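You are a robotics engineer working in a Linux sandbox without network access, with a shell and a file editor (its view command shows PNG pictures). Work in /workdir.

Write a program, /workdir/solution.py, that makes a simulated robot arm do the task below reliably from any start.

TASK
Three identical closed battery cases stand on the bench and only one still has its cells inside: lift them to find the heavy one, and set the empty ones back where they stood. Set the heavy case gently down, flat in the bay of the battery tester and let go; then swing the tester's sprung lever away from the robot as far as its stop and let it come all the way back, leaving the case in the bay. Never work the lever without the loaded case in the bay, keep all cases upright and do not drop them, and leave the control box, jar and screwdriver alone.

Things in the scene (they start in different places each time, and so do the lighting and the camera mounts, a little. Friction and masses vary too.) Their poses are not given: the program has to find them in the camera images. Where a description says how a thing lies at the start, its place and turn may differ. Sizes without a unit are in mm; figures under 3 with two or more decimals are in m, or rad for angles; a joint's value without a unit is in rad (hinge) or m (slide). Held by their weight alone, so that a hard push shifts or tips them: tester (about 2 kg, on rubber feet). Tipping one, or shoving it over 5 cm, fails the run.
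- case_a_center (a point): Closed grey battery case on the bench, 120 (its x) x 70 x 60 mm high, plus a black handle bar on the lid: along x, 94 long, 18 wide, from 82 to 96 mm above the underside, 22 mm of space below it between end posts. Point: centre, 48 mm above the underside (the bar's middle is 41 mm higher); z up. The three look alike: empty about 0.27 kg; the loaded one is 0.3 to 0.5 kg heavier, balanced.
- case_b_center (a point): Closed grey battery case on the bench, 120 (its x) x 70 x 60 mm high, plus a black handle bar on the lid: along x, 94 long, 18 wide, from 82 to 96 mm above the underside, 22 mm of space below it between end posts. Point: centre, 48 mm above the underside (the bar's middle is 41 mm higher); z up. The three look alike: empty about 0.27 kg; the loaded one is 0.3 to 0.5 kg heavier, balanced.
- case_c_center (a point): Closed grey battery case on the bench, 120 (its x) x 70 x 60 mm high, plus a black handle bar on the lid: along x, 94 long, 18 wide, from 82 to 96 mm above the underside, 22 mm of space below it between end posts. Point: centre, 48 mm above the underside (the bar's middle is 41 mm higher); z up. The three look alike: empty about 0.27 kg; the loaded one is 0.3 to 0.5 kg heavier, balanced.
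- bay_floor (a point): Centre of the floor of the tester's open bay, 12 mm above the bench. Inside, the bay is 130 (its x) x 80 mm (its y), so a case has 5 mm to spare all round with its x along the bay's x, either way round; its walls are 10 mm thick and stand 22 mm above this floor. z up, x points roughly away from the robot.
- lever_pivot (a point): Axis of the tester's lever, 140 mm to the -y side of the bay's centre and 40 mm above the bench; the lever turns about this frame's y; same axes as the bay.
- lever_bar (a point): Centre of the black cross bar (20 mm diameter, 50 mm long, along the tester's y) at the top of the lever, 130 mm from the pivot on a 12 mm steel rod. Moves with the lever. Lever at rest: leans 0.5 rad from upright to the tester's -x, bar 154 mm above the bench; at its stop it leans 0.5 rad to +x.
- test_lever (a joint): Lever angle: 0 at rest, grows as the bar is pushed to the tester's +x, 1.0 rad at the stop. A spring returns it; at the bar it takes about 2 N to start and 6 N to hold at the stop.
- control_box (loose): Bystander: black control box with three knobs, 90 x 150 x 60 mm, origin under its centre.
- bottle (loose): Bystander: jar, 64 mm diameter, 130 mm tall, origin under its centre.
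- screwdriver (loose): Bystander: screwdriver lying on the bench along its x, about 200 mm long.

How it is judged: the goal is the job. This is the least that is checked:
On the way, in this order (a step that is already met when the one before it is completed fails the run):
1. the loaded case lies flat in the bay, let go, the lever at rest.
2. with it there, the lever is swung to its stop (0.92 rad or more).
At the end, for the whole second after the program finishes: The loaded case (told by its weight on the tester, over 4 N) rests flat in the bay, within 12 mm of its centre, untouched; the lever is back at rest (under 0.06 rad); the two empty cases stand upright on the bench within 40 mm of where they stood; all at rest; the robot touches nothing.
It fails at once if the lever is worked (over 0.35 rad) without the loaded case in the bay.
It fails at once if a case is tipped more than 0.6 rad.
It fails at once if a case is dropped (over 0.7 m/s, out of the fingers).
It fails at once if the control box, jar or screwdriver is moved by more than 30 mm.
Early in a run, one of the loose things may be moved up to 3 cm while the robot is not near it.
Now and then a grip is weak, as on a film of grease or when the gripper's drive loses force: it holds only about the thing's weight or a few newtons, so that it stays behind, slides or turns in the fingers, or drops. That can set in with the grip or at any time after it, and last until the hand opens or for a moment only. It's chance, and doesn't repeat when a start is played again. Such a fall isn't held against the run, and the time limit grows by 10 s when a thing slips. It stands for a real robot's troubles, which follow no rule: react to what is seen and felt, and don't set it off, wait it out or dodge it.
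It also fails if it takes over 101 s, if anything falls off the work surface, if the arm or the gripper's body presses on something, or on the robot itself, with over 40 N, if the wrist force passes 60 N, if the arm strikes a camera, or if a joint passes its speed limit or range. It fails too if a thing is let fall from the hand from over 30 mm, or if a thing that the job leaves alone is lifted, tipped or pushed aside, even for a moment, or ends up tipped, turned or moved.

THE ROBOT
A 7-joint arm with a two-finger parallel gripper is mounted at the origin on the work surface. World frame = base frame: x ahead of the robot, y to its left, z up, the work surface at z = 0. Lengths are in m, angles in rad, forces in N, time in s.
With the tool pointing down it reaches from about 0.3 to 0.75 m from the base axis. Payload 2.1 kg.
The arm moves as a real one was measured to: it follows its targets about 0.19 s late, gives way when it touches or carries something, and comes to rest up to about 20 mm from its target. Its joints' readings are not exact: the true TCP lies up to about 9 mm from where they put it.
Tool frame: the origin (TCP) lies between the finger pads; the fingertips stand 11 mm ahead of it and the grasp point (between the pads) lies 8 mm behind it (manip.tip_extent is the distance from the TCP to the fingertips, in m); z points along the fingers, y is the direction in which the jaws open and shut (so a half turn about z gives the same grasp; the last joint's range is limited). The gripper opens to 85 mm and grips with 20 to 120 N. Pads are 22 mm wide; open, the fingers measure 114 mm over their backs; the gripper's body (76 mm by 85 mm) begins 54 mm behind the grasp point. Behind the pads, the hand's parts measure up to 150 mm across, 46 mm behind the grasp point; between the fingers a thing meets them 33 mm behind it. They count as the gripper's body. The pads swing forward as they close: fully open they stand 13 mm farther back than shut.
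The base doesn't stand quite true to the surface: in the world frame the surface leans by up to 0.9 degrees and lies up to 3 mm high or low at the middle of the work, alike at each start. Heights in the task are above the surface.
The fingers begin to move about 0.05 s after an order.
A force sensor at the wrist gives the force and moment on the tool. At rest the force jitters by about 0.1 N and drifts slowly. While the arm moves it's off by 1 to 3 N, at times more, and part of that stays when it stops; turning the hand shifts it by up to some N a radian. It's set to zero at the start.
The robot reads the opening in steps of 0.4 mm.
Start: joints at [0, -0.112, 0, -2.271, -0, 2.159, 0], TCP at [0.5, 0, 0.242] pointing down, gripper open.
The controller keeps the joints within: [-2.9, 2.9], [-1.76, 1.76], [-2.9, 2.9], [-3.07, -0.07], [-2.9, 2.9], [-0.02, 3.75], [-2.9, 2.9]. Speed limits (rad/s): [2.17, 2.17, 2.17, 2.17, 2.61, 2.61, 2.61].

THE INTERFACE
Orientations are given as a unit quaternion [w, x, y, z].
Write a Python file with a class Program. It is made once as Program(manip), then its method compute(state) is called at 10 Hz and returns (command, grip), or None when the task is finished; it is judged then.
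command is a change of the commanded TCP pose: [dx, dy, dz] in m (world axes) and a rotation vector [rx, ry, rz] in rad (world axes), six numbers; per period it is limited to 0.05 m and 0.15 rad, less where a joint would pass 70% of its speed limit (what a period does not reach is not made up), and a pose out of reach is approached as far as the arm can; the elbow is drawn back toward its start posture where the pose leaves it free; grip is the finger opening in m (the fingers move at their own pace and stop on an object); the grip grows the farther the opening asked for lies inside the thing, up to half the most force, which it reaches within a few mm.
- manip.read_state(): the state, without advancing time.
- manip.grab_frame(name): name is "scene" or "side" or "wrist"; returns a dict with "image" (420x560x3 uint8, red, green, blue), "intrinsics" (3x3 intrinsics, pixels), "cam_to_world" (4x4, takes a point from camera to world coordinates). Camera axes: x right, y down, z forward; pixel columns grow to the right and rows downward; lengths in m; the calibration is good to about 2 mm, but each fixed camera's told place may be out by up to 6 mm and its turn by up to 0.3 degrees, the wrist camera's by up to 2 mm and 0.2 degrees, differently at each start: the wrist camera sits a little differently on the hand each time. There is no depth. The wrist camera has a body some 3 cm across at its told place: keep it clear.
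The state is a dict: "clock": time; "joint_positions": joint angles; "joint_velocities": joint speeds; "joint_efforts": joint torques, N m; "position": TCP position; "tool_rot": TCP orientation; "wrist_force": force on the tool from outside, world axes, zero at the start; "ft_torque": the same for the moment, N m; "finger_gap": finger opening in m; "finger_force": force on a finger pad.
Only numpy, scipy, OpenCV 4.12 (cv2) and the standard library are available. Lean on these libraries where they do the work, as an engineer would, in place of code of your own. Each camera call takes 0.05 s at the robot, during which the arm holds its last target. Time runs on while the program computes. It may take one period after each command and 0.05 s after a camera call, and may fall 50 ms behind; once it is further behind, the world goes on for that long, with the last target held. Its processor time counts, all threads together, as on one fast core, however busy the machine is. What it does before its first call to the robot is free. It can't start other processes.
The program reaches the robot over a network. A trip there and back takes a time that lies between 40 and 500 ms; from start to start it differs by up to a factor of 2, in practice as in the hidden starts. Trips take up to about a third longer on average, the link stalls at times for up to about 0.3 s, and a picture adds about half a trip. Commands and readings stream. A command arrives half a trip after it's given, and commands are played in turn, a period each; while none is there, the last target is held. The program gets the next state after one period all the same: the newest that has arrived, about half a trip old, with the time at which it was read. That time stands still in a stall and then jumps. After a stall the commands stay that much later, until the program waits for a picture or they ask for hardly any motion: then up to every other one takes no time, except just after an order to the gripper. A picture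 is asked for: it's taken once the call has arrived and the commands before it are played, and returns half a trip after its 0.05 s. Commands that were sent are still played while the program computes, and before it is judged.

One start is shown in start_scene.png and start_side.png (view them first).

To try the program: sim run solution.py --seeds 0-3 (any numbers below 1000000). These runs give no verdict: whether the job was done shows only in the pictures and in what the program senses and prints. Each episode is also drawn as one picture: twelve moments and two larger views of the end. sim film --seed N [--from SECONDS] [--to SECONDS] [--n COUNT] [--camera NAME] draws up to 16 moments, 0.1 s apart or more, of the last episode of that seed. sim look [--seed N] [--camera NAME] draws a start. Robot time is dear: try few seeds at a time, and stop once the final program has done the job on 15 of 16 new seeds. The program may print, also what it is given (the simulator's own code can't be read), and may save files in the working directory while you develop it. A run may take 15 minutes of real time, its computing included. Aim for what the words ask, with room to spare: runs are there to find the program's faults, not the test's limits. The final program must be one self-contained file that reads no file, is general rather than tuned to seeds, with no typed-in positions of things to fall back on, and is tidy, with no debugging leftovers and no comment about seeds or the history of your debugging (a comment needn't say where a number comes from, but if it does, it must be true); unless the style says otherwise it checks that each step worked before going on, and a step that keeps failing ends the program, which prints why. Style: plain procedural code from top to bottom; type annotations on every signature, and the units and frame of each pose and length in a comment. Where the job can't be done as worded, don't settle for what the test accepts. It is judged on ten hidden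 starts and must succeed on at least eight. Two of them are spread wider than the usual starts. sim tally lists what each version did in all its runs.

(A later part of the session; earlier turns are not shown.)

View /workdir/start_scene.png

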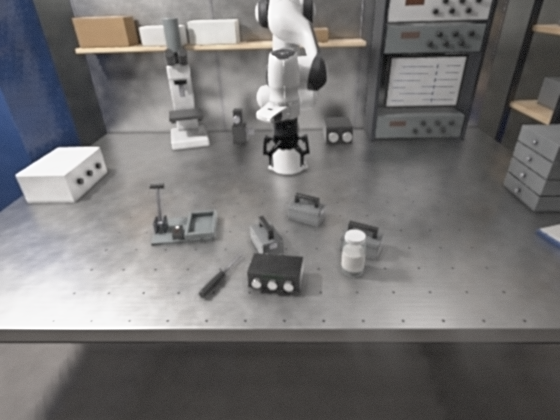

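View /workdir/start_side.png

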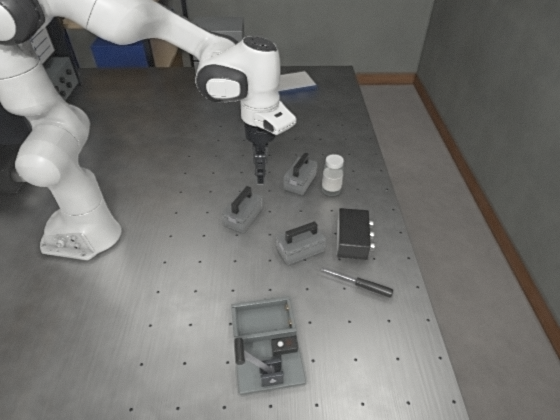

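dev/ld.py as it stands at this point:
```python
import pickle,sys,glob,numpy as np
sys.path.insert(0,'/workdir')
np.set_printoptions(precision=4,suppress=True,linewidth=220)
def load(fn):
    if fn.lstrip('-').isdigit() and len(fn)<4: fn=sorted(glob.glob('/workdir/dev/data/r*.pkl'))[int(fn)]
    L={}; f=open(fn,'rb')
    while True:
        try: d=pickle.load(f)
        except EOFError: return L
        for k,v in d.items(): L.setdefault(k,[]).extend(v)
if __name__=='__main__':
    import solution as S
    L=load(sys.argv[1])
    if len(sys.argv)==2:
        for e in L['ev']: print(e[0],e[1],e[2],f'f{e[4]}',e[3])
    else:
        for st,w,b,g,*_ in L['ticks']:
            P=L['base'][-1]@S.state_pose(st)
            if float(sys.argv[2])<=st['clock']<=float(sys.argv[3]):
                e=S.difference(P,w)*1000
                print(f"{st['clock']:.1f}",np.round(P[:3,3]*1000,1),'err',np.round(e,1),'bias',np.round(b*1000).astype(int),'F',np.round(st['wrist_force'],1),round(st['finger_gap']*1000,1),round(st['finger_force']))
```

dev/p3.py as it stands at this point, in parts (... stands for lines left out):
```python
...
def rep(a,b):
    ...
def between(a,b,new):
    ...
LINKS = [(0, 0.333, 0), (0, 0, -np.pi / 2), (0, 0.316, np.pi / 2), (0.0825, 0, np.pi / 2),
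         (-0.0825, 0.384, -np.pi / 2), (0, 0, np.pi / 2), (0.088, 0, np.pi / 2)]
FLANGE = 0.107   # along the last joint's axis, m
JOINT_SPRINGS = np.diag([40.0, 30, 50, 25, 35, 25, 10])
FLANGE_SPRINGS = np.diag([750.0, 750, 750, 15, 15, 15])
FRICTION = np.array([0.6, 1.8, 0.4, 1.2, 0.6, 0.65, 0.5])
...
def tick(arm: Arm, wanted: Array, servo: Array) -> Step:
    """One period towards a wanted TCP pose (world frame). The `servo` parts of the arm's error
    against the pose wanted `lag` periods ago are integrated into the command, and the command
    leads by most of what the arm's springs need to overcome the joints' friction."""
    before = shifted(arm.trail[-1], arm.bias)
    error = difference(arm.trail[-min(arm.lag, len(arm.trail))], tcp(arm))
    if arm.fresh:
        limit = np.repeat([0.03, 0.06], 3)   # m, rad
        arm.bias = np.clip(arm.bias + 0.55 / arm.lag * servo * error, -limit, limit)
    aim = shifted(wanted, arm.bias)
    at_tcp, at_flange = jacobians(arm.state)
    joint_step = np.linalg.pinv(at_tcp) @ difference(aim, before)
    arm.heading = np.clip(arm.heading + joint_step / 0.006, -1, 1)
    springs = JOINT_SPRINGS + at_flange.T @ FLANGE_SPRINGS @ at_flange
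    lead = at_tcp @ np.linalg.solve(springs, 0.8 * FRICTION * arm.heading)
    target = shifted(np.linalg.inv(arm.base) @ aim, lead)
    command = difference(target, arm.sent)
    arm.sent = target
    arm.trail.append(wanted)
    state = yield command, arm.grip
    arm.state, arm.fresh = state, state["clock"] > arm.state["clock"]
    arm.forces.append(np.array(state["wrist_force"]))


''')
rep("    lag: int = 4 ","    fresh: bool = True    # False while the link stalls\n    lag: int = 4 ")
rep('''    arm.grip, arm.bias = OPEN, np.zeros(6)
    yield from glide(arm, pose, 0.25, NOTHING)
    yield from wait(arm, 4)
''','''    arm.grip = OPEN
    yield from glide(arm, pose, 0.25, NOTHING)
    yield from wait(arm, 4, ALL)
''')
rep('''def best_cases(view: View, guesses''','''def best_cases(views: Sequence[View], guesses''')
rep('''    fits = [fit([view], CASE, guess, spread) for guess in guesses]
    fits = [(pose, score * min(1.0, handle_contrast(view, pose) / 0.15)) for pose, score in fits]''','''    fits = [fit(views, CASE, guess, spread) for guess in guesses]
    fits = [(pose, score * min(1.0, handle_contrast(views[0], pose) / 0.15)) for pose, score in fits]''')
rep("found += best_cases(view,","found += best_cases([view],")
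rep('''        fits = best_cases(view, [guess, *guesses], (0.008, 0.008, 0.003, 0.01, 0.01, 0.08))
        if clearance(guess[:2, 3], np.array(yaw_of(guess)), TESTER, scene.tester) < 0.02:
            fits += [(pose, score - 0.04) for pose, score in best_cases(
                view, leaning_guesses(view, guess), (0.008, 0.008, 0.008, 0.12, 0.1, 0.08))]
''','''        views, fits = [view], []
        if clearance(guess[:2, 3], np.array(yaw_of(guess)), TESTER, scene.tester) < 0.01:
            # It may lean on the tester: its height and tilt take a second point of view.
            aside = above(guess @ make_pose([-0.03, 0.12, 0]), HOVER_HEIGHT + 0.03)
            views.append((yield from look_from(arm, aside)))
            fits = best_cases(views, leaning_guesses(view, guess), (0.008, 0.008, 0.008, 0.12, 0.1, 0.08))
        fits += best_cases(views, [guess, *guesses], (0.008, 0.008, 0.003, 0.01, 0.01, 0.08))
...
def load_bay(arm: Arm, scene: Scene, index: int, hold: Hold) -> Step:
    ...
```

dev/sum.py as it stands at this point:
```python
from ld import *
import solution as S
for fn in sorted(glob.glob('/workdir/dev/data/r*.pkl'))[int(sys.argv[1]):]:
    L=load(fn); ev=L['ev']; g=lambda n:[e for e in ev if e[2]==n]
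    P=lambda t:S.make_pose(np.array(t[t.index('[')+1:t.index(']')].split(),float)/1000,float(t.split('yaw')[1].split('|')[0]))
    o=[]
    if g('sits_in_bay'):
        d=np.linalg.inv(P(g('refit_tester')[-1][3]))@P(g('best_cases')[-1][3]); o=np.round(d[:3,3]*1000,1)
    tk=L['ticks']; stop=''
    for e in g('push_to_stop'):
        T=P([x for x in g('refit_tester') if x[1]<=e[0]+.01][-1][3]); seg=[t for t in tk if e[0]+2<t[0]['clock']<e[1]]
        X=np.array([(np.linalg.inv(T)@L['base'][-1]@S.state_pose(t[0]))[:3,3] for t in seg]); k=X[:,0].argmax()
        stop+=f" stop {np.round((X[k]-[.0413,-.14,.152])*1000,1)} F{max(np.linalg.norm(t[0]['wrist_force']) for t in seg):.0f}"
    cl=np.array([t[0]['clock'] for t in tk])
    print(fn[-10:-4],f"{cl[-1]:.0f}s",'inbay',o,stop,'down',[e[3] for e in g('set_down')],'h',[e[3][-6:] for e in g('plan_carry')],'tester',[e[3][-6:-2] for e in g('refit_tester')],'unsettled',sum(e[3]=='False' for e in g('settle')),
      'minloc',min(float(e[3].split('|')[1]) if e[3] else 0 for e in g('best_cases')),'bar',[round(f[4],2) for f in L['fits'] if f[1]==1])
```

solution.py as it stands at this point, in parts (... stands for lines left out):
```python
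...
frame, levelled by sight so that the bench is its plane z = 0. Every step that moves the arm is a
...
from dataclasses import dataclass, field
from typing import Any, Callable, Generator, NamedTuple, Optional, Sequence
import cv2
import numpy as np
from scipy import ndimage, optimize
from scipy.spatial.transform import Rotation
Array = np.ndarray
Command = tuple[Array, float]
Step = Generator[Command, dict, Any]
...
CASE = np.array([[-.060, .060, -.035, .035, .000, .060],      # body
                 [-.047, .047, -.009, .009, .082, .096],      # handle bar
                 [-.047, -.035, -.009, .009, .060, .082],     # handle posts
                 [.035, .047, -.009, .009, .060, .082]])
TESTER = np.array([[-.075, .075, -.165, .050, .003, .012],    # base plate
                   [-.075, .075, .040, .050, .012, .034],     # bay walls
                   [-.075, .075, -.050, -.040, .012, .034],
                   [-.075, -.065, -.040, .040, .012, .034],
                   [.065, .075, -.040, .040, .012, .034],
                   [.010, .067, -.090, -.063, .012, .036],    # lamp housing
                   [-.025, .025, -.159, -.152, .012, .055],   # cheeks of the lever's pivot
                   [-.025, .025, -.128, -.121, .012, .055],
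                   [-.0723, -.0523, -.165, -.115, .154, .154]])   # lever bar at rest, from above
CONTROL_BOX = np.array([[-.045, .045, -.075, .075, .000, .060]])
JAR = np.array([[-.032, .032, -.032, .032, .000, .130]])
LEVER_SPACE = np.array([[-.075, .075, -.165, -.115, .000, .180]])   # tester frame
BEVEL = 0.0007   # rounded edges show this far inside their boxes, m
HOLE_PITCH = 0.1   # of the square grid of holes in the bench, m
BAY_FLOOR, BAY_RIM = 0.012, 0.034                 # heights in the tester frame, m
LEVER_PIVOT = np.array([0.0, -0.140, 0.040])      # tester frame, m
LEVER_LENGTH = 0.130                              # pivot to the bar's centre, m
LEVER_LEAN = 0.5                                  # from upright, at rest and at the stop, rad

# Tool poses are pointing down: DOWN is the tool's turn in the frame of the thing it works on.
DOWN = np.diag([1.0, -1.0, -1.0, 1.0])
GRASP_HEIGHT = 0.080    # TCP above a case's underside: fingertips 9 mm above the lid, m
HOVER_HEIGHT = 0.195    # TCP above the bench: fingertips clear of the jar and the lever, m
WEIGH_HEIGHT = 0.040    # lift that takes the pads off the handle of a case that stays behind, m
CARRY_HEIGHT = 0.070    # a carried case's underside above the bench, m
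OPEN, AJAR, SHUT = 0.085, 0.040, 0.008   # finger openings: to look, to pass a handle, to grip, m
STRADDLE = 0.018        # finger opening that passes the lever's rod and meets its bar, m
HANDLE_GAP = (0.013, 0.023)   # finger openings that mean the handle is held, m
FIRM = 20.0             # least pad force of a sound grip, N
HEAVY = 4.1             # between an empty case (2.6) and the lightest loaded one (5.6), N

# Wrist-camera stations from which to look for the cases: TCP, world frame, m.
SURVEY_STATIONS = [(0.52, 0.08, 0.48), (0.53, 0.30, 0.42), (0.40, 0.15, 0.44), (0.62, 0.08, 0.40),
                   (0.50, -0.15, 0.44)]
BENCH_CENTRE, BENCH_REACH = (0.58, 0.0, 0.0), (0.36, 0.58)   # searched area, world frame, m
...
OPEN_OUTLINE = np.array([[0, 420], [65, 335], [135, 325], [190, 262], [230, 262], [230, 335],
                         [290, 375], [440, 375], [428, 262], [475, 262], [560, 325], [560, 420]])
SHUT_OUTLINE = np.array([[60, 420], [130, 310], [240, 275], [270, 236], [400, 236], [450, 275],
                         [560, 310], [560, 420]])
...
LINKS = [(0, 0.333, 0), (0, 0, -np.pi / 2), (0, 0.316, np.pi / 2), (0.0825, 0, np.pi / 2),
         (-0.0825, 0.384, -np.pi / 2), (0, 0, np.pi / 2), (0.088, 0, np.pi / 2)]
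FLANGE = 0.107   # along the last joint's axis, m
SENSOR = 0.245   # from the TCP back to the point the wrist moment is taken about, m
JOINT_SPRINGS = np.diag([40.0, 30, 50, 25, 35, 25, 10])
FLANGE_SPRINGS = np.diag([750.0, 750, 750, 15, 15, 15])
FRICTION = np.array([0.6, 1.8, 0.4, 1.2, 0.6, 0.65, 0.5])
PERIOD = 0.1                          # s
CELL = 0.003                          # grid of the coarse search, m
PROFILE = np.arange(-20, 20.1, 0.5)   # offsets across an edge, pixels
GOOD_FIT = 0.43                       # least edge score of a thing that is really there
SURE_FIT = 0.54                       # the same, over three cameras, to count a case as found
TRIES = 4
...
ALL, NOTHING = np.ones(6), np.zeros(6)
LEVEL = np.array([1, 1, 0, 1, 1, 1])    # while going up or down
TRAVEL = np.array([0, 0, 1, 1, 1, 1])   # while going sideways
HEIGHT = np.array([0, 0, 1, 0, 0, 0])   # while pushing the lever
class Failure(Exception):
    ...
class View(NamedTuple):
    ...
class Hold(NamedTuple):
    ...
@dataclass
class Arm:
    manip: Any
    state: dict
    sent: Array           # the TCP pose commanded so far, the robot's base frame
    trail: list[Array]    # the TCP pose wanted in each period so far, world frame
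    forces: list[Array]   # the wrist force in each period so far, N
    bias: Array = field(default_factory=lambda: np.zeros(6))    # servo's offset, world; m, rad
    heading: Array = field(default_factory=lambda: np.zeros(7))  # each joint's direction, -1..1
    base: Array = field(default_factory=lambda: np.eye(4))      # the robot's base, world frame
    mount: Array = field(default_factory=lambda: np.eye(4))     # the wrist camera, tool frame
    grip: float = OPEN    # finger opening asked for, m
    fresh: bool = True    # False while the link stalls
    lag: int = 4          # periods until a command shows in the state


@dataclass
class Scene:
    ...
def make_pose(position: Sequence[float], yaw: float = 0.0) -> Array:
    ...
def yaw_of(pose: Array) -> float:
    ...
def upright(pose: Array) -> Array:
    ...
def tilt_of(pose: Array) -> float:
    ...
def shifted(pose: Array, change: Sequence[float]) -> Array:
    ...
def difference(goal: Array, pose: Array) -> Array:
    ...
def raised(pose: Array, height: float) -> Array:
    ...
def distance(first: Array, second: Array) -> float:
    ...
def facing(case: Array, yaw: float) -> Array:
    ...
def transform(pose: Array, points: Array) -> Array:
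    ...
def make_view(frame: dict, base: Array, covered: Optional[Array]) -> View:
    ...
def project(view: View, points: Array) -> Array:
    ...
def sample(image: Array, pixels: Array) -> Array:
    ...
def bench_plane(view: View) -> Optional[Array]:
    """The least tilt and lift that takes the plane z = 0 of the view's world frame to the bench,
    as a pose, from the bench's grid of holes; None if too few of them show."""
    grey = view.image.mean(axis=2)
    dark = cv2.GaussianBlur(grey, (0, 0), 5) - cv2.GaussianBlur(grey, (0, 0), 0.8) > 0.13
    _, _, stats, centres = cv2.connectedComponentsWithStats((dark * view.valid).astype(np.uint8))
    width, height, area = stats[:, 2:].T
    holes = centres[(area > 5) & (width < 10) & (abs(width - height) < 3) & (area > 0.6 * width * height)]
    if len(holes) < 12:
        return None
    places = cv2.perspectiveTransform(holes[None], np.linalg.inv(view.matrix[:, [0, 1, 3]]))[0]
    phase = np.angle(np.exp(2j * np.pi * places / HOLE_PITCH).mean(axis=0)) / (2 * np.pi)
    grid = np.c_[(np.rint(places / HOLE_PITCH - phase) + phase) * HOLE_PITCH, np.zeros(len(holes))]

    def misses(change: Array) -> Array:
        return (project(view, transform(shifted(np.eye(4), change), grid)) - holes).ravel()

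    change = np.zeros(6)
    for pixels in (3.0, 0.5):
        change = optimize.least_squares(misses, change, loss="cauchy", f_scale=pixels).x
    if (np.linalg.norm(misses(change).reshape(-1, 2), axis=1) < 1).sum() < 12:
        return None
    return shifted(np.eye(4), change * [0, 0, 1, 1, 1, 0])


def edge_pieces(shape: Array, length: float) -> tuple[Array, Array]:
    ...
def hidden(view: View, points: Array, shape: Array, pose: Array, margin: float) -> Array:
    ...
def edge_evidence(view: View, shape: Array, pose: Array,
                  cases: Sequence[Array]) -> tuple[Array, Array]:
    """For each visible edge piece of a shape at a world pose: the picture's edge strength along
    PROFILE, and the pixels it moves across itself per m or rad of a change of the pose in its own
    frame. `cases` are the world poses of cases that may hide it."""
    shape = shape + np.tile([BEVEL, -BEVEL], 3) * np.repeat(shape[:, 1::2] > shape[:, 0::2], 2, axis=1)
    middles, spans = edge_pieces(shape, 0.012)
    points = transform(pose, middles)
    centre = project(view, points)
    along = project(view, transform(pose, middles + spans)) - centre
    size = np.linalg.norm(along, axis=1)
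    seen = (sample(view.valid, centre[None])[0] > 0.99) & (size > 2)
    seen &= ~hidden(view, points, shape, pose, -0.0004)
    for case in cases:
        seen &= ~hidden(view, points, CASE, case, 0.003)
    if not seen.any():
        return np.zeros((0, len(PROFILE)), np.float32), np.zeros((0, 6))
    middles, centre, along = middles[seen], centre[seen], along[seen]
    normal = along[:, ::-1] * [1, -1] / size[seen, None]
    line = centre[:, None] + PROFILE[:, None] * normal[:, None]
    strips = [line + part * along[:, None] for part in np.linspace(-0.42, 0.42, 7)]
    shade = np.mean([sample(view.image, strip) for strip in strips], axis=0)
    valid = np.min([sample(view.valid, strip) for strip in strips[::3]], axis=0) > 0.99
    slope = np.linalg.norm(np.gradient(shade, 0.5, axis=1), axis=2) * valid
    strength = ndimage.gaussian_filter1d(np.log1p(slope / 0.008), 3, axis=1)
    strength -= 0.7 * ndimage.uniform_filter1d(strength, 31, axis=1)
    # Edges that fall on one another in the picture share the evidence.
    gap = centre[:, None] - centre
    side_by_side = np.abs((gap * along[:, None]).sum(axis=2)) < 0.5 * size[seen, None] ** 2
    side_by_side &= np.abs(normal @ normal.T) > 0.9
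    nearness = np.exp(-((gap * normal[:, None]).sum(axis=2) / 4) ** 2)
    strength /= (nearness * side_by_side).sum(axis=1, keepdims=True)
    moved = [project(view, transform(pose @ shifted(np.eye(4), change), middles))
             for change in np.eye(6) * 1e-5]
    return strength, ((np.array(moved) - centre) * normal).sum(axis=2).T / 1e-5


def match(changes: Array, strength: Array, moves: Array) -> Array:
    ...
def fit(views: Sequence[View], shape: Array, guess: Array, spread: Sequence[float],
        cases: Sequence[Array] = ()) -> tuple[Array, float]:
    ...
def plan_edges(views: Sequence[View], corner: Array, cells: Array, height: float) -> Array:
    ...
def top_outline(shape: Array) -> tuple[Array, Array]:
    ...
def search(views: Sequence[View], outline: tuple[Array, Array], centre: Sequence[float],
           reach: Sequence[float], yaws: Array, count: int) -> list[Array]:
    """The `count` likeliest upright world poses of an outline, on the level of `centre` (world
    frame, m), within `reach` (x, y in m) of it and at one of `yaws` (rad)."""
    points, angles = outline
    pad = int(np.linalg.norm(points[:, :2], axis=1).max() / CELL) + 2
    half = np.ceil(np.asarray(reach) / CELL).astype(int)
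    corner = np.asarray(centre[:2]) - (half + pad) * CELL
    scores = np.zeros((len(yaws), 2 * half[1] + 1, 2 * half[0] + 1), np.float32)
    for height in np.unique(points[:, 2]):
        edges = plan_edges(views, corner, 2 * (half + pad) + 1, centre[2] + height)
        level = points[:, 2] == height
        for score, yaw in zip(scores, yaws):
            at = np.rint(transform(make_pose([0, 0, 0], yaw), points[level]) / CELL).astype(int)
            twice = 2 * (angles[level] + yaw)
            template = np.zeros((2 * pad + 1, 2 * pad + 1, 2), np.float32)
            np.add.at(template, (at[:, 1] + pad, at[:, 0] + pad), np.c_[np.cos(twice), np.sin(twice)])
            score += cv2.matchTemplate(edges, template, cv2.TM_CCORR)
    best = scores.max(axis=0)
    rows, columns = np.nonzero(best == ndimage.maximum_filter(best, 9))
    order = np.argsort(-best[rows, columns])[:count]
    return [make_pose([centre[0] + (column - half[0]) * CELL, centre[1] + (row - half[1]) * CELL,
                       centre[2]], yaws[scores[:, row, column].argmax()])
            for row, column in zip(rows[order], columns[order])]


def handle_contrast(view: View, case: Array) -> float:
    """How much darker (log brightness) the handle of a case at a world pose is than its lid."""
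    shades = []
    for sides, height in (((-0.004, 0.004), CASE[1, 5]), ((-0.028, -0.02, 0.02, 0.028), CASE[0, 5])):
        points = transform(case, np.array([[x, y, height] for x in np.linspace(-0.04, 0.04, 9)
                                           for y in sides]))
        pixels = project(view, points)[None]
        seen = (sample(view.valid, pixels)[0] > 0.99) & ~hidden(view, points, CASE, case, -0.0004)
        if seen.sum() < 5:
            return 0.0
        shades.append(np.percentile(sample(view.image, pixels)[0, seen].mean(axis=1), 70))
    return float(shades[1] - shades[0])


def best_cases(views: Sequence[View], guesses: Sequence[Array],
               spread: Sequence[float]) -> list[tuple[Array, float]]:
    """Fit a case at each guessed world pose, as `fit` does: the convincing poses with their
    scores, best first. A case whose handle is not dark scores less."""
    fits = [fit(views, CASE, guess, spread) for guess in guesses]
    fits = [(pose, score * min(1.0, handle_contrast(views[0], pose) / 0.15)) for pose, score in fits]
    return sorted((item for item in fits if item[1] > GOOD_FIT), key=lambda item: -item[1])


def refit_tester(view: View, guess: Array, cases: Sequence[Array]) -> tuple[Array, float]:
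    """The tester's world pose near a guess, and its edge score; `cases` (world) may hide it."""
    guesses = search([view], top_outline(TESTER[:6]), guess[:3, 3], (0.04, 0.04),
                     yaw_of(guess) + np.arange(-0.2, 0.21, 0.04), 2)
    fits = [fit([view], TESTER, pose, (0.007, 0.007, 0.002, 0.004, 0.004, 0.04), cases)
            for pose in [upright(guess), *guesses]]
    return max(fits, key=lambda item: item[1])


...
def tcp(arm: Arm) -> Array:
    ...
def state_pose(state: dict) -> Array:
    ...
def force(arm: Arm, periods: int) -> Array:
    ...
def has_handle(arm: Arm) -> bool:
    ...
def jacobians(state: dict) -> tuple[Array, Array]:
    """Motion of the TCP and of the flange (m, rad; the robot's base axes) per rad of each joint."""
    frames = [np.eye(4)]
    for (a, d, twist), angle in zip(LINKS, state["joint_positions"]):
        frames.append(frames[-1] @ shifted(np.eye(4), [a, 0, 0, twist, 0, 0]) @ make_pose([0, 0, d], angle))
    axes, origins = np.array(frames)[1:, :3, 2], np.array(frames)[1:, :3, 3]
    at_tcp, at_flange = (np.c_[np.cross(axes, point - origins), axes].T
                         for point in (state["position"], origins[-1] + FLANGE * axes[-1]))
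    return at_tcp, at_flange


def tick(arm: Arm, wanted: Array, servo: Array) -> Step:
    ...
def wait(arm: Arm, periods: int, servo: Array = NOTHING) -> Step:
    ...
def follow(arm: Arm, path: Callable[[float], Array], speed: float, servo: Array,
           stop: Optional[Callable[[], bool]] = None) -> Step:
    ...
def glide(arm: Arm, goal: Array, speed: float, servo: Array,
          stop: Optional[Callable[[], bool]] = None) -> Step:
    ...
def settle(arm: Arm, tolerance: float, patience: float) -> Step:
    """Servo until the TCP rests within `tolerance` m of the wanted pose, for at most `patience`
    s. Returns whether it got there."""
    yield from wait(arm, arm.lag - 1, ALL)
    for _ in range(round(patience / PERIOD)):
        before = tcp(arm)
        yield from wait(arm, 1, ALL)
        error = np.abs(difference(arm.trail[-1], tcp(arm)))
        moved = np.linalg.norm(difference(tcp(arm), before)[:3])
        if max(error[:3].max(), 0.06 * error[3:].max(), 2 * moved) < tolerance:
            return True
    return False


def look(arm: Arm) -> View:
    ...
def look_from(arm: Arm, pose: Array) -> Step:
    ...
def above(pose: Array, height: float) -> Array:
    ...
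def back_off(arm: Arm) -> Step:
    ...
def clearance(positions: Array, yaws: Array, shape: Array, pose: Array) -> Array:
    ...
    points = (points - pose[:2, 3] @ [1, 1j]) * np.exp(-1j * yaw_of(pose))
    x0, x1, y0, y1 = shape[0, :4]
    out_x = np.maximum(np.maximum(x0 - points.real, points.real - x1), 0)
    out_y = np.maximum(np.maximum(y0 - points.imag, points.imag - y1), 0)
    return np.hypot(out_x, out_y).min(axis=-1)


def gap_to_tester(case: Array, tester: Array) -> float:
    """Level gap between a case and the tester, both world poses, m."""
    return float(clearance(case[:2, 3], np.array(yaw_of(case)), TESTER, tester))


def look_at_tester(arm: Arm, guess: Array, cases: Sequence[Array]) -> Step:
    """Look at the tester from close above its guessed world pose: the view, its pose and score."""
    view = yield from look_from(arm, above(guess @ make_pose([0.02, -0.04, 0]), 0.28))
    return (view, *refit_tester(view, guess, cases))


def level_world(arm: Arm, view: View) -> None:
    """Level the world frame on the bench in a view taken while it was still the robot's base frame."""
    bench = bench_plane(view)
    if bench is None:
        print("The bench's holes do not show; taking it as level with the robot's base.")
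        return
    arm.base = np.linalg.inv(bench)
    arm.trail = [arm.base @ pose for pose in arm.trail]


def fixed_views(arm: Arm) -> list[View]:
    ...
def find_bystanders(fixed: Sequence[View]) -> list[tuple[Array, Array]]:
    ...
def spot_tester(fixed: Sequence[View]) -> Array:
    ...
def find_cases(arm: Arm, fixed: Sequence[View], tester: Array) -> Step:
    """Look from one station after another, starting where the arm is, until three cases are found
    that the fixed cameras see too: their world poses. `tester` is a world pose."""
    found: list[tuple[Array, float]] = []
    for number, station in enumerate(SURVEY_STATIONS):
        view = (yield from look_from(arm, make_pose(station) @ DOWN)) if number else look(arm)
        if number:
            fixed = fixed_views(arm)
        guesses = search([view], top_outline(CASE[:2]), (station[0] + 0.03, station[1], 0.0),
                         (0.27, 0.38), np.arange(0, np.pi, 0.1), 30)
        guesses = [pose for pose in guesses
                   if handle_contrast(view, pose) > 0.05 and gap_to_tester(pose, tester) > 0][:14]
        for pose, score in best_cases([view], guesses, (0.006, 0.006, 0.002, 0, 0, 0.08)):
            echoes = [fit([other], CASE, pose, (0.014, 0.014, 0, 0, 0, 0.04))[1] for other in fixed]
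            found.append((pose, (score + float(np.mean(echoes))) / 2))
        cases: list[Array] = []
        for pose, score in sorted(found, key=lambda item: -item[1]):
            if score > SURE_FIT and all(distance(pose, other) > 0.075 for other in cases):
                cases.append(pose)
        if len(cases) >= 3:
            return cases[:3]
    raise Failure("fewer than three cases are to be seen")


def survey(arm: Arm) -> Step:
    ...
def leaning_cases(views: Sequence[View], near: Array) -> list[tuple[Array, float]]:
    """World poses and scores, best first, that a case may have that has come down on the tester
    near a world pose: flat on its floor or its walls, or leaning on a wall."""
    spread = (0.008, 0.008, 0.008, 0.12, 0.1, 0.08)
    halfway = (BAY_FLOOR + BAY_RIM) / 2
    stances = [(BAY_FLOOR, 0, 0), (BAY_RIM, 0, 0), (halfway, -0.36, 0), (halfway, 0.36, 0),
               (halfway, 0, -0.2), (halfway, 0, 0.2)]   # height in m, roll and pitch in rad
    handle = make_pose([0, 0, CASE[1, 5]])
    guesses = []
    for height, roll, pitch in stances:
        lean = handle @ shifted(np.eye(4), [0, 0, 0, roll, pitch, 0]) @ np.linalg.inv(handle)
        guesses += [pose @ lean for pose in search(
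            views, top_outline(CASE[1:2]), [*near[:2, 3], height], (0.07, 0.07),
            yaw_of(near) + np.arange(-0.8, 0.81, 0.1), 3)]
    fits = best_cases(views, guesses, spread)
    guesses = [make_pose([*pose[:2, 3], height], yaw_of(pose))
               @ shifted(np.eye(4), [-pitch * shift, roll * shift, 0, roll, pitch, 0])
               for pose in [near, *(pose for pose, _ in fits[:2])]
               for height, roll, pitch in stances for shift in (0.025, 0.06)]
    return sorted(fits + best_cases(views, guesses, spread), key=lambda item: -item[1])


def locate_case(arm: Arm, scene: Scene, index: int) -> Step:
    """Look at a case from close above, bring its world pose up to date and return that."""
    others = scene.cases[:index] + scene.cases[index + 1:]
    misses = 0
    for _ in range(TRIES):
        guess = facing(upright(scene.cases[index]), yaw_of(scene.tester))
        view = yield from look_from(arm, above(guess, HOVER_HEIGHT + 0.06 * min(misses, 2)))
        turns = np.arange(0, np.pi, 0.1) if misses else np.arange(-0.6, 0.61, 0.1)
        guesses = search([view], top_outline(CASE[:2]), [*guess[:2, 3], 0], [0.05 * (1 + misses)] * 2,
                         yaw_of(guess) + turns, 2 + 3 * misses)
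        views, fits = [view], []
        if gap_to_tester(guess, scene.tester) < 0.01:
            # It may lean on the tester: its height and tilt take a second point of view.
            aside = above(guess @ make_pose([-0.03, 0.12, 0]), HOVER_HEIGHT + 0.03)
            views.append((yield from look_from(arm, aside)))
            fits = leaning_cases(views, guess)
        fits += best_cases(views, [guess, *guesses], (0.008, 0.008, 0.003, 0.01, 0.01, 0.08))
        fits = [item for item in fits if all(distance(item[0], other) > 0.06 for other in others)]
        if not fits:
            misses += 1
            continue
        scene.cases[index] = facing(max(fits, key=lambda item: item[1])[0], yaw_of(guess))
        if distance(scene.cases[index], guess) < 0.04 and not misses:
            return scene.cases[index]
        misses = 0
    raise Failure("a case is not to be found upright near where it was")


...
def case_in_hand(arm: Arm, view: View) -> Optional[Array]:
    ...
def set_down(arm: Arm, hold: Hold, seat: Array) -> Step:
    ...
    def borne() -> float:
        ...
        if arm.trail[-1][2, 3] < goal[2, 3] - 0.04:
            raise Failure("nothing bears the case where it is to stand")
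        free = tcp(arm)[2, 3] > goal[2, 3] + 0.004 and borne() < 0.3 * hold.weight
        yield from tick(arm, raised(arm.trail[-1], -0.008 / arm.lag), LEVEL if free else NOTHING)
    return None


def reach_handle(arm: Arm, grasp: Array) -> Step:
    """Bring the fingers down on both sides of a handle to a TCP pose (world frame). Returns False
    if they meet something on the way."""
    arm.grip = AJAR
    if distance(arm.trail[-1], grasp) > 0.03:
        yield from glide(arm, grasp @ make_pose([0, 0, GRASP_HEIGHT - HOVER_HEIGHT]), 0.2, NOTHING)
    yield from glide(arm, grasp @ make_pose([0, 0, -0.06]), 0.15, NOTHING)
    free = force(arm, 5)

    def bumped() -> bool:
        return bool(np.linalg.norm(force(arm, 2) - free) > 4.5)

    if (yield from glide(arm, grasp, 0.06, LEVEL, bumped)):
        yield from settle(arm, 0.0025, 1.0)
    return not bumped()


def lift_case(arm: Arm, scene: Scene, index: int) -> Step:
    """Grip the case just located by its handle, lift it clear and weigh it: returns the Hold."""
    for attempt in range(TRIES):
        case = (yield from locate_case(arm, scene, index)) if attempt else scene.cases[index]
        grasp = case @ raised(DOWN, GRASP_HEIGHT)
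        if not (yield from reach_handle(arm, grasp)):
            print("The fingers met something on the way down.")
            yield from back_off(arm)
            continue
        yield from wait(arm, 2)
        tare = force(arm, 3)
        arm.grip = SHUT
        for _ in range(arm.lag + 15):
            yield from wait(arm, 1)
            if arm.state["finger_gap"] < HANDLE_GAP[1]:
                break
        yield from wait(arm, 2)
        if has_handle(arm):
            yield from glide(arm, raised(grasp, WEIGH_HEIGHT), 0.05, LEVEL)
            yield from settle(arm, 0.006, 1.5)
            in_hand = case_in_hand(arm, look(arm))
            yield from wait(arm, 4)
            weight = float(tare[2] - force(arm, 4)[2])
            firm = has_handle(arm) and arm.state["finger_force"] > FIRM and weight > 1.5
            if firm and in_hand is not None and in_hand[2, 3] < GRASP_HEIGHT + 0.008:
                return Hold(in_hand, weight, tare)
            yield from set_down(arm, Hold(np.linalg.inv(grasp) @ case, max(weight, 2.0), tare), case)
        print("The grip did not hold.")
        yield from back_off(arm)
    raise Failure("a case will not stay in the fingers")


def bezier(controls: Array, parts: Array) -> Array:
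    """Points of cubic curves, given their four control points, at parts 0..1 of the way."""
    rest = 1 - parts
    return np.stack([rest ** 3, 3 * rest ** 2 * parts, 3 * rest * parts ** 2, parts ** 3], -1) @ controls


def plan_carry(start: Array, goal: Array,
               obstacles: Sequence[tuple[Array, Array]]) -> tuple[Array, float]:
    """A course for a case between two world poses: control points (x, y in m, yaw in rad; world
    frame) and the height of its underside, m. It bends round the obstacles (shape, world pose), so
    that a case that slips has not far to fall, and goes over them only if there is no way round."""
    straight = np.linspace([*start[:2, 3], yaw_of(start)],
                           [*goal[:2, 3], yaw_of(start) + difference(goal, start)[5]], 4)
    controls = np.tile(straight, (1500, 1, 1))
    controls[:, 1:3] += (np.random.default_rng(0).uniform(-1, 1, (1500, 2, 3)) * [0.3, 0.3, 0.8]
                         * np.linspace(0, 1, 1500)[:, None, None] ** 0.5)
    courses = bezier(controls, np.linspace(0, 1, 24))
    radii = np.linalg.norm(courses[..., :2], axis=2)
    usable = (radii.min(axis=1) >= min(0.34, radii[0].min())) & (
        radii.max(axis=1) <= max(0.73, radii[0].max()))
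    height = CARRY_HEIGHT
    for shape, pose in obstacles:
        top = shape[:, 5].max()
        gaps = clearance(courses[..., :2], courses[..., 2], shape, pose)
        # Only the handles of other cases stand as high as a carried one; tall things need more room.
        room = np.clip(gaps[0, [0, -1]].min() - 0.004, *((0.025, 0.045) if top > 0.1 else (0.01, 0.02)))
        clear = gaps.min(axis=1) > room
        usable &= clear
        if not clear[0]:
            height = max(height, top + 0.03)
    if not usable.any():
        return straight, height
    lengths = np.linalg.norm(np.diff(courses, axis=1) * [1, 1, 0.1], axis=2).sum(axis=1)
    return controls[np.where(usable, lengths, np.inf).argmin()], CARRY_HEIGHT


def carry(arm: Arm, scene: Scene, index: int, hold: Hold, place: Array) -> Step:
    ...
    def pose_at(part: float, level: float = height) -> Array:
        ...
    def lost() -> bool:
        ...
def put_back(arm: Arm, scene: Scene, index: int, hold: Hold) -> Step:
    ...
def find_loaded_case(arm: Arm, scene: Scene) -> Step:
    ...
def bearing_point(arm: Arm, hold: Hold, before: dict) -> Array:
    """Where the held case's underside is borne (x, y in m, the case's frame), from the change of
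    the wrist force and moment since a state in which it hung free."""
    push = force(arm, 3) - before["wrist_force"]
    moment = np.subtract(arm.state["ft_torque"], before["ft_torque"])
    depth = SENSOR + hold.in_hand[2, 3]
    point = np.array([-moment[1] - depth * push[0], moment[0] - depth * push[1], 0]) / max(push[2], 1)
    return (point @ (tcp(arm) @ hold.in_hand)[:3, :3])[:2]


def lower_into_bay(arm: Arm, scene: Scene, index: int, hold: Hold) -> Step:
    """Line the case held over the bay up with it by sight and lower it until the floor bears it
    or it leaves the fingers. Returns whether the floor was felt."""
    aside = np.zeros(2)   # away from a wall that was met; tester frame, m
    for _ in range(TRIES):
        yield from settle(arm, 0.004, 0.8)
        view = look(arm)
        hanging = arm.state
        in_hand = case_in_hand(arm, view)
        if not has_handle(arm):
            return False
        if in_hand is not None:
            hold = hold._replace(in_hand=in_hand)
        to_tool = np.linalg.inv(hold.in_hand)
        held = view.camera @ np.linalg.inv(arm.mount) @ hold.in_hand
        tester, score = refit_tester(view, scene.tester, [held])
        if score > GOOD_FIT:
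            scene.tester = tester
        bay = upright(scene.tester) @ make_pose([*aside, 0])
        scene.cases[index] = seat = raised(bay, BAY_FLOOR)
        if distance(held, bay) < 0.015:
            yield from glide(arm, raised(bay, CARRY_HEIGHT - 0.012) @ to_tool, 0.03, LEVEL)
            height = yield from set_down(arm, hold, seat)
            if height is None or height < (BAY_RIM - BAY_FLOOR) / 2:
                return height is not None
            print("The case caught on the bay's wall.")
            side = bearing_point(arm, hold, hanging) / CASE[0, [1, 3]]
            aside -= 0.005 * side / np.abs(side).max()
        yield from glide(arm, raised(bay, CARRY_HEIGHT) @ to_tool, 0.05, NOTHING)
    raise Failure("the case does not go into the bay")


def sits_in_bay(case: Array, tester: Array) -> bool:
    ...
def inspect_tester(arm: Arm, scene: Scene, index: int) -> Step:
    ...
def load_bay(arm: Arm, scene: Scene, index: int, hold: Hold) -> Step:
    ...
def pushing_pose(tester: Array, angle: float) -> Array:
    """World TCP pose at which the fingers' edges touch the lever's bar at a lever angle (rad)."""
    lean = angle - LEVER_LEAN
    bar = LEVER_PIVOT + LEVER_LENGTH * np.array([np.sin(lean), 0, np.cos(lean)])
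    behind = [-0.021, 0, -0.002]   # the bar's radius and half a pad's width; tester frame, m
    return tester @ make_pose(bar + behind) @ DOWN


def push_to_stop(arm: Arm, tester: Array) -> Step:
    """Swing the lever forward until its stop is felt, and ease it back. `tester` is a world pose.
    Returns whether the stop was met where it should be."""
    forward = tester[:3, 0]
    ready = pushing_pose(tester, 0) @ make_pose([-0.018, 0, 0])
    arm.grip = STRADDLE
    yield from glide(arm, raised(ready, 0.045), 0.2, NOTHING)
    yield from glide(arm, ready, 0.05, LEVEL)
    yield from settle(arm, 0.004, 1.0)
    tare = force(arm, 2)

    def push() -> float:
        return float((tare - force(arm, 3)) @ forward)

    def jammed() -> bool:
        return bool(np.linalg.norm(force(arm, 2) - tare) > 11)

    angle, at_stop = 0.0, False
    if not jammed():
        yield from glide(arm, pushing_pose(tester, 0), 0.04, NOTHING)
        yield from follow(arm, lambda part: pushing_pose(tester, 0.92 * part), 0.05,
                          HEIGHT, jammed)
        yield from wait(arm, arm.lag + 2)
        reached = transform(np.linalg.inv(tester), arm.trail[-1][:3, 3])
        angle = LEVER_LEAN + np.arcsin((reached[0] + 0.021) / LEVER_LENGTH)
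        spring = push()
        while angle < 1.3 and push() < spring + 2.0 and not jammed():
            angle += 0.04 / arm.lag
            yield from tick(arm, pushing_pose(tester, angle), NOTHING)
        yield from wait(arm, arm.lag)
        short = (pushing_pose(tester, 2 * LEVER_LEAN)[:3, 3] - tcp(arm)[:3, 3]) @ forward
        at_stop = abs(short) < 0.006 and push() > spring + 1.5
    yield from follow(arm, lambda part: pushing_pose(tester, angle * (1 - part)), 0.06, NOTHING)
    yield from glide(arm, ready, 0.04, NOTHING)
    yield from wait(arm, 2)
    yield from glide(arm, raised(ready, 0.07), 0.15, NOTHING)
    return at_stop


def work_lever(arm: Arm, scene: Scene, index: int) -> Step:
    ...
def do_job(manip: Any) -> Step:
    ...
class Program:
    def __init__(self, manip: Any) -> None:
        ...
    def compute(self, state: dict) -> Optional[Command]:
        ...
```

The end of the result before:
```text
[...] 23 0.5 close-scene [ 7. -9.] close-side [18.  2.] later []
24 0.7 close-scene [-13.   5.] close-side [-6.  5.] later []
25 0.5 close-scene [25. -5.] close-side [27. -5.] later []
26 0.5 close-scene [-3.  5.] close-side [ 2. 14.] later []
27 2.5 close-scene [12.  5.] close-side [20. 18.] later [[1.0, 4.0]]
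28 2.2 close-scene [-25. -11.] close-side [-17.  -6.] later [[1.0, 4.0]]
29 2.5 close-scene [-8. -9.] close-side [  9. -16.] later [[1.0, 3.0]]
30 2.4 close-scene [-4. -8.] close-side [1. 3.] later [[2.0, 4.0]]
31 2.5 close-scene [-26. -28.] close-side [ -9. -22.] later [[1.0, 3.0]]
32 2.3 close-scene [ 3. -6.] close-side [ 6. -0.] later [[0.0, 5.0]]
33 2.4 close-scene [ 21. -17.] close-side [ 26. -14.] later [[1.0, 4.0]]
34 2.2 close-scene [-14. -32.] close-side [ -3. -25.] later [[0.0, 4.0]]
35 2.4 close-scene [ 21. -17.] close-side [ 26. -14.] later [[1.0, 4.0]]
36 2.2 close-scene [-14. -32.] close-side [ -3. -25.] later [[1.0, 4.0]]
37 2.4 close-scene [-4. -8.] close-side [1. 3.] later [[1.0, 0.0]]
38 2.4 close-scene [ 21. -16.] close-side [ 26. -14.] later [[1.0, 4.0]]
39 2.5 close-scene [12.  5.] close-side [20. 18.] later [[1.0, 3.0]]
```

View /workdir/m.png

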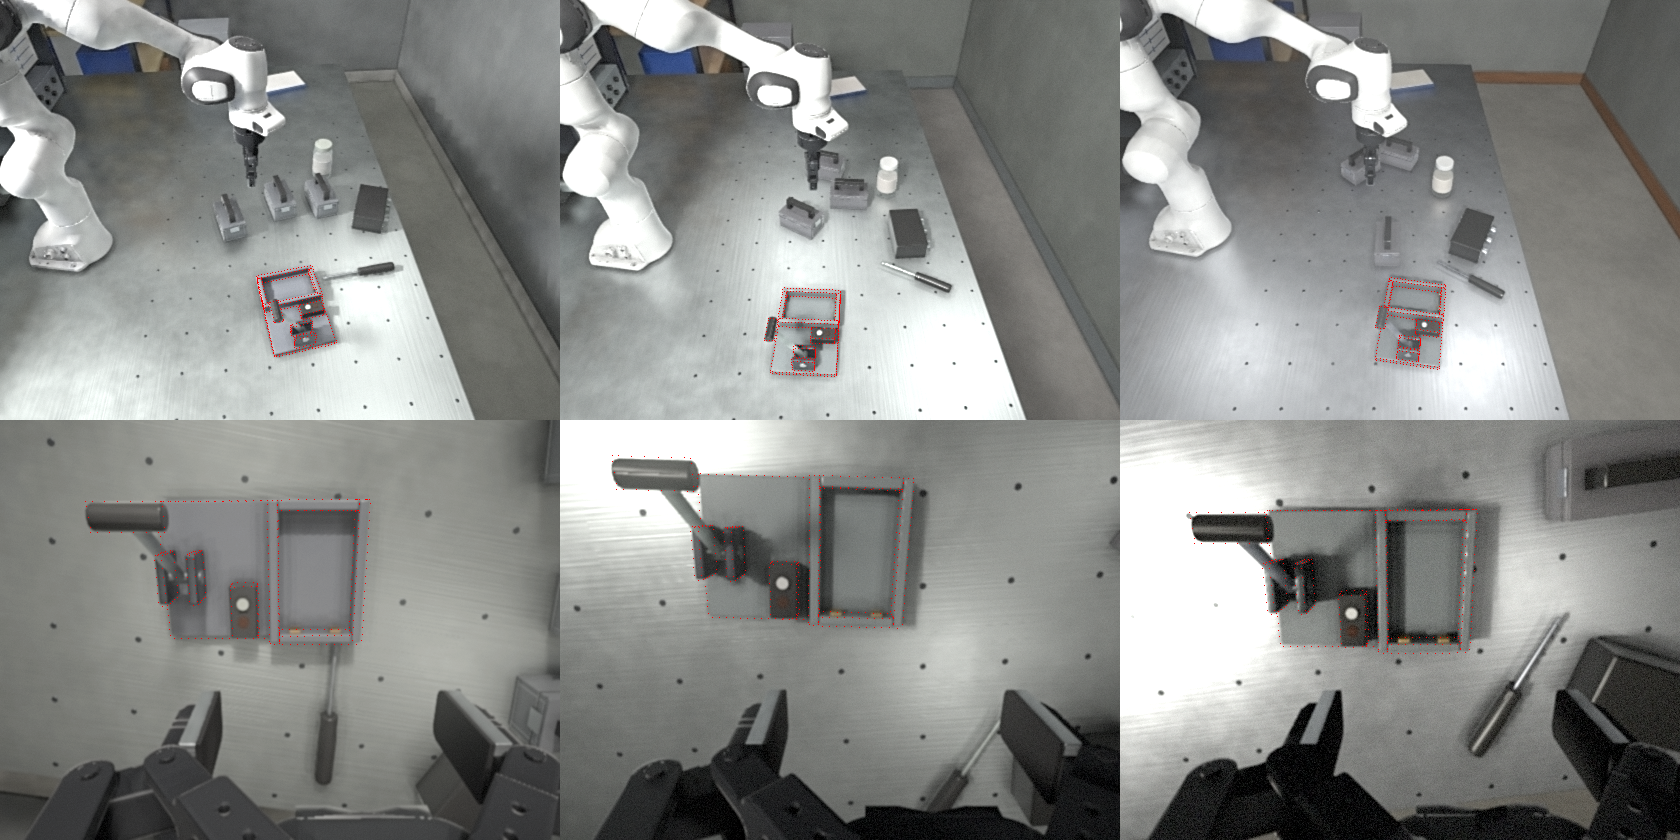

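```bash
cd /workdir; cat > dev/p8.py <<'E'
s=open('/workdir/solution.py').read()
def rep(a,b):
    global s
    assert s.count(a)==1,(s.count(a),a)
    s=s.replace(a,b)
def between(a,b,new):
    global s
    i=s.index(a); j=s.index(b,i); s=s[:i]+new+s[j:]
between("def refit_tester(","    fits = [fit([view], TESTER, pose",'''def refit_tester(view: View, guess: Array, reach: float,
                 cases: Sequence[Array]) -> tuple[Array, float]:
    """The tester's world pose within `reach` m of a guess, and its edge score. `cases` are the
    world poses of cases that may hide it."""
    guesses = search([view], top_outline(TESTER[:6]), guess[:3, 3], (reach, reach),
                     yaw_of(guess) + np.arange(-0.32, 0.33, 0.04), 3)
''')
rep('''    view = yield from look_from(arm, above(guess @ make_pose([0.02, -0.04, 0]), 0.28))
    return (view, *refit_tester(view, guess, cases))''','''    station = make_pose([0.02, -0.04, 0.28]) @ DOWN   # TCP, tester frame, m: bay and lever in view
    view = yield from look_from(arm, upright(guess) @ station)
    return (view, *refit_tester(view, guess, 0.075, cases))''')
rep("refit_tester(view, scene.tester, [held])","refit_tester(view, scene.tester, 0.045, [held])")
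rep('''        guesses = [pose for pose in guesses
                   if handle_contrast(view, pose) > 0.05 and gap_to_tester(pose, tester) > 0][:14]''','''        guesses = [pose for pose in guesses
                   if handle_contrast(view, pose) > 0.05 and not over_tester(pose, tester)][:14]''')
between("def gap_to_tester(","def look_at_tester(",'''def over_tester(case: Array, tester: Array) -> bool:
    """Whether a case's centre is over the tester or within 15 mm of it; both are world poses."""
    centre = transform(np.linalg.inv(tester), case[:3, 3])[:2]
    return bool(np.all((centre > TESTER[0, 0:4:2] - 0.015) & (centre < TESTER[0, 1:4:2] + 0.015)))


''')
rep("gap_to_tester(guess, scene.tester) < 0.01:","clearance(guess[:2, 3], np.array(yaw_of(guess)), TESTER, scene.tester) < 0.01:")
rep('''        guess = facing(upright(scene.cases[index]), yaw_of(scene.tester))
''','''        # Take it the way round that suits the bay, unless that is a near thing and the hand
        # already stands the other way.
        heading = 0.85 * yaw_of(scene.tester) + 0.15 * yaw_of(tcp(arm))
        guess = facing(upright(scene.cases[index]), heading)
''')
rep('''        guesses = search([view], top_outline(CASE[:2]), [*guess[:2, 3], 0], [0.05 * (1 + misses)] * 2,
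''','''        reach = 0.05 * (1 + misses)   # m
        guesses = search([view], top_outline(CASE[:2]), [*guess[:2, 3], 0], (reach, reach),
''')
rep('''            aside = above(guess @ make_pose([-0.03, 0.12, 0]), HOVER_HEIGHT + 0.03)
            views.append((yield from look_from(arm, aside)))''','''            aside = make_pose([-0.03, 0.12, HOVER_HEIGHT + 0.03]) @ DOWN   # TCP, case frame, m
            views.append((yield from look_from(arm, guess @ aside)))''')
rep('''    s. Returns whether it got there."""''','''    s."""''')
rep('''< tolerance:
            return True
    return False
''','''< tolerance:
            return
''')
between("def reach_handle(","def lift_case(",'''def reach_handle(arm: Arm, grasp: Array) -> Step:
    """Bring the fingers down on both sides of a handle to a TCP pose (world frame). Returns False
    if they meet something on the way or do not get there."""
    hover = grasp @ make_pose([0, 0, GRASP_HEIGHT - HOVER_HEIGHT])   # back along the fingers, m
    close = grasp @ make_pose([0, 0, -0.06])
    arm.grip = AJAR
    if distance(arm.trail[-1], grasp) > 0.03:
        yield from glide(arm, hover, 0.2, NOTHING)
    yield from glide(arm, close, 0.15, NOTHING)
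    free = force(arm, 5)

    def bumped() -> bool:
        return bool(np.linalg.norm(force(arm, 2) - free) > 4.5)

    if (yield from glide(arm, grasp, 0.06, LEVEL, bumped)):
        yield from settle(arm, 0.0025, 1.0)
    return not bumped() and np.linalg.norm(difference(grasp, tcp(arm))[:3]) < 0.01


''')
rep('"The fingers met something on the way down."','"The fingers did not get down to the handle."')
rep('''    holes = centres[(area > 5) & (width < 10) & (abs(width - height) < 3) & (area > 0.6 * width * height)]''','''    is_round = (abs(width - height) < 3) & (area > 0.6 * width * height)
    holes = centres[is_round & (area > 5) & (width < 10)]''')
rep('''    shape = shape + np.tile([BEVEL, -BEVEL], 3) * np.repeat(shape[:, 1::2] > shape[:, 0::2], 2, axis=1)''','''    thick = np.repeat(shape[:, 1::2] > shape[:, 0::2], 2, axis=1)
    shape = shape + np.tile([BEVEL, -BEVEL], 3) * thick''')
rep('''            np.add.at(template, (at[:, 1] + pad, at[:, 0] + pad), np.c_[np.cos(twice), np.sin(twice)])''','''            np.add.at(template, (at[:, 1] + pad, at[:, 0] + pad),
                      np.c_[np.cos(twice), np.sin(twice)])''')
rep('''    for sides, height in (((-0.004, 0.004), CASE[1, 5]), ((-0.028, -0.02, 0.02, 0.028), CASE[0, 5])):''','''    on_handle, on_lid = (-0.004, 0.004), (-0.028, -0.02, 0.02, 0.028)   # y, case frame, m
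    for sides, height in ((on_handle, CASE[1, 5]), (on_lid, CASE[0, 5])):''')
rep('''    fits = [(pose, score * min(1.0, handle_contrast(views[0], pose) / 0.15)) for pose, score in fits]''','''    fits = [(pose, score * min(1.0, handle_contrast(views[0], pose) / 0.15))
            for pose, score in fits]''')
rep('''        frames.append(frames[-1] @ shifted(np.eye(4), [a, 0, 0, twist, 0, 0]) @ make_pose([0, 0, d], angle))''','''        link = shifted(np.eye(4), [a, 0, 0, twist, 0, 0]) @ make_pose([0, 0, d], angle)
        frames.append(frames[-1] @ link)''')
rep("Level the world frame on the bench in a view taken while it was still the robot's base frame.","Level the world frame on the bench, seen in a view whose frame is still the robot's base.")
rep('''            yield from set_down(arm, Hold(np.linalg.inv(grasp) @ case, max(weight, 2.0), tare), case)''','''            loose = Hold(np.linalg.inv(grasp) @ case, max(weight, 2.0), tare)
            yield from set_down(arm, loose, case)''')
rep('''    return np.stack([rest ** 3, 3 * rest ** 2 * parts, 3 * rest * parts ** 2, parts ** 3], -1) @ controls''','''    weights = [rest ** 3, 3 * rest ** 2 * parts, 3 * rest * parts ** 2, parts ** 3]
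    return np.stack(weights, axis=-1) @ controls''')
between("        # Only the handles of other","        clear = gaps",'''        # Of other cases only the handles stand as high as a carried one; tall things need more.
        least, ample = (0.025, 0.045) if top > 0.1 else (0.01, 0.02)   # m
        room = np.clip(gaps[0, [0, -1]].min() - 0.004, least, ample)
''')
rep('''    usable = (radii.min(axis=1) >= min(0.34, radii[0].min())) & (
        radii.max(axis=1) <= max(0.73, radii[0].max()))''','''    nearest, farthest = min(0.34, radii[0].min()), max(0.73, radii[0].max())   # from the base, m
    usable = (radii.min(axis=1) >= nearest) & (radii.max(axis=1) <= farthest)''')
rep('''    point = np.array([-moment[1] - depth * push[0], moment[0] - depth * push[1], 0]) / max(push[2], 1)
    return (point @ (tcp(arm) @ hold.in_hand)[:3, :3])[:2]''','''    point = np.array([-moment[1] - depth * push[0], moment[0] - depth * push[1], 0])
    return (point @ (tcp(arm) @ hold.in_hand)[:3, :3])[:2] / max(push[2], 1)''')
rep('''    ready = pushing_pose(tester, 0) @ make_pose([-0.018, 0, 0])''','''    ready = pushing_pose(tester, 0) @ make_pose([-0.018, 0, 0])   # short of the bar; tool frame, m''')
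rep('''    behind = [-0.021, 0, -0.002]   # the bar's radius and half a pad's width; tester frame, m
    return tester @ make_pose(bar + behind) @ DOWN''','''    return tester @ make_pose(bar + BEHIND_BAR) @ DOWN''')
rep("(reached[0] + 0.021)","(reached[0] - BEHIND_BAR[0])")
rep('''        yield from follow(arm, lambda part: pushing_pose(tester, 0.92 * part), 0.05,
                          HEIGHT, jammed)''','''        yield from follow(arm, lambda part: pushing_pose(tester, 0.92 * part), 0.05, HEIGHT, jammed)''')
rep('''        spring = push()
''','''        # Creep on until the force rises over the spring's.
        spring = push()
''')
rep("OPEN, AJAR, SHUT =","BEHIND_BAR = (-0.021, 0, -0.002)   # TCP from the bar's centre as the pads touch; tester frame, m\nOPEN, AJAR, SHUT =")
rep('''BEVEL = 0.0007   # rounded edges show this far inside their boxes, m
HOLE_PITCH = 0.1   # of''','''BEVEL = 0.0007                                    # rounded edges show this far inside a box, m
HOLE_PITCH = 0.1                                  # of''')
rep('''    bias: Array = field(default_factory=lambda: np.zeros(6))    # servo's''','''    bias: Array = field(default_factory=lambda: np.zeros(6))     # servo's''')
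rep("np.eye(4))      # the robot's","np.eye(4))       # the robot's")
rep("np.eye(4))     # the wrist","np.eye(4))      # the wrist")
rep('''    spread = (0.008, 0.008, 0.008, 0.12, 0.1, 0.08)''','''    spread = (0.008, 0.008, 0.008, 0.12, 0.1, 0.08)   # m and rad, case frame''')
rep('''    fits = best_cases(views, guesses, spread)
    guesses = [make''','''    fits = best_cases(views, guesses, spread)
    # Leaning shifts a case towards its high side: try every stance again round the best places.
    guesses = [make''')
open('/workdir/solution.py','w').write(s)
E
python3 dev/p8.py; awk 'length>100{print FNR": "length}' solution.py; python3 -c "import solution"
inj(){ (cat solution.py; echo "_PLAN=$2; _OFF=$3"; cat dev/inj.py dev/tail.py) > dev/inj_$1.py; sim run dev/inj_$1.py --seeds $1 | grep -v "printed"; }
inj 100 "[lambda p,r: np.hypot(r[0,3],r[1,3])<.04 and p[2,3]<.135]" "[.012,0,0]"; python3 dev/sum.py -1; python3 dev/ld.py -1 | grep "locate\|lift_case\|set_down" | cut -c1-150
```

```text
seed 100: ran (54.12 s, 3.33 s of it while the program computed)
  peaks (forces smoothed over 0.04 s; joint_speed as a share of its limit): {'wrist_N': 12.74, 'joint_speed': 0.36}
    /workdir/dev/data/r1799220848847121631.pkl
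    Case 1 weighs 6.8 N.
    inject drop at 18.2 [-0.01   0.005  0.134]
    The loaded case slipped; picking it up again.
    Done: the loaded case is in the bay and has been tested.
seed 100 drawn, picture: /workdir/pics/film_44_100.png
1 run
121631 52s inbay [-0.3 -3.5 12.9]  stop [-0.9 -3.6 -3.9] F13 down ['None', '-0.0005'] h ['0.0700', '0.0700'] tester ['0.76', '0.74', '0.70', '0.72', '0.74'] unsettled 0 minloc 0.6264 bar [0.57, 0.58]
6.2 8.6 locate_case f6 [442.3816 132.6539   0.7238] rp 0.000 -0.001 yaw 0.892
8.6 13.7 lift_case f7 [-0.056   1.0348 77.3057] rp -0.000 0.000 yaw 0.003 | 6.7901 | [0.236, 0.353, 0.297]
18.0 19.0 set_down f8 None
20.1 23.5 locate_case f10 [ 451.8431 -134.2032   22.7182] rp 0.008 0.199 yaw -0.237
23.5 29.8 lift_case f11 [ 1.1225  0.4803 83.9256] rp -0.000 -0.000 yaw 0.001 | 6.9786 | [0.061, 0.185, 0.165]
32.5 35.8 set_down f12 -0.0005
```

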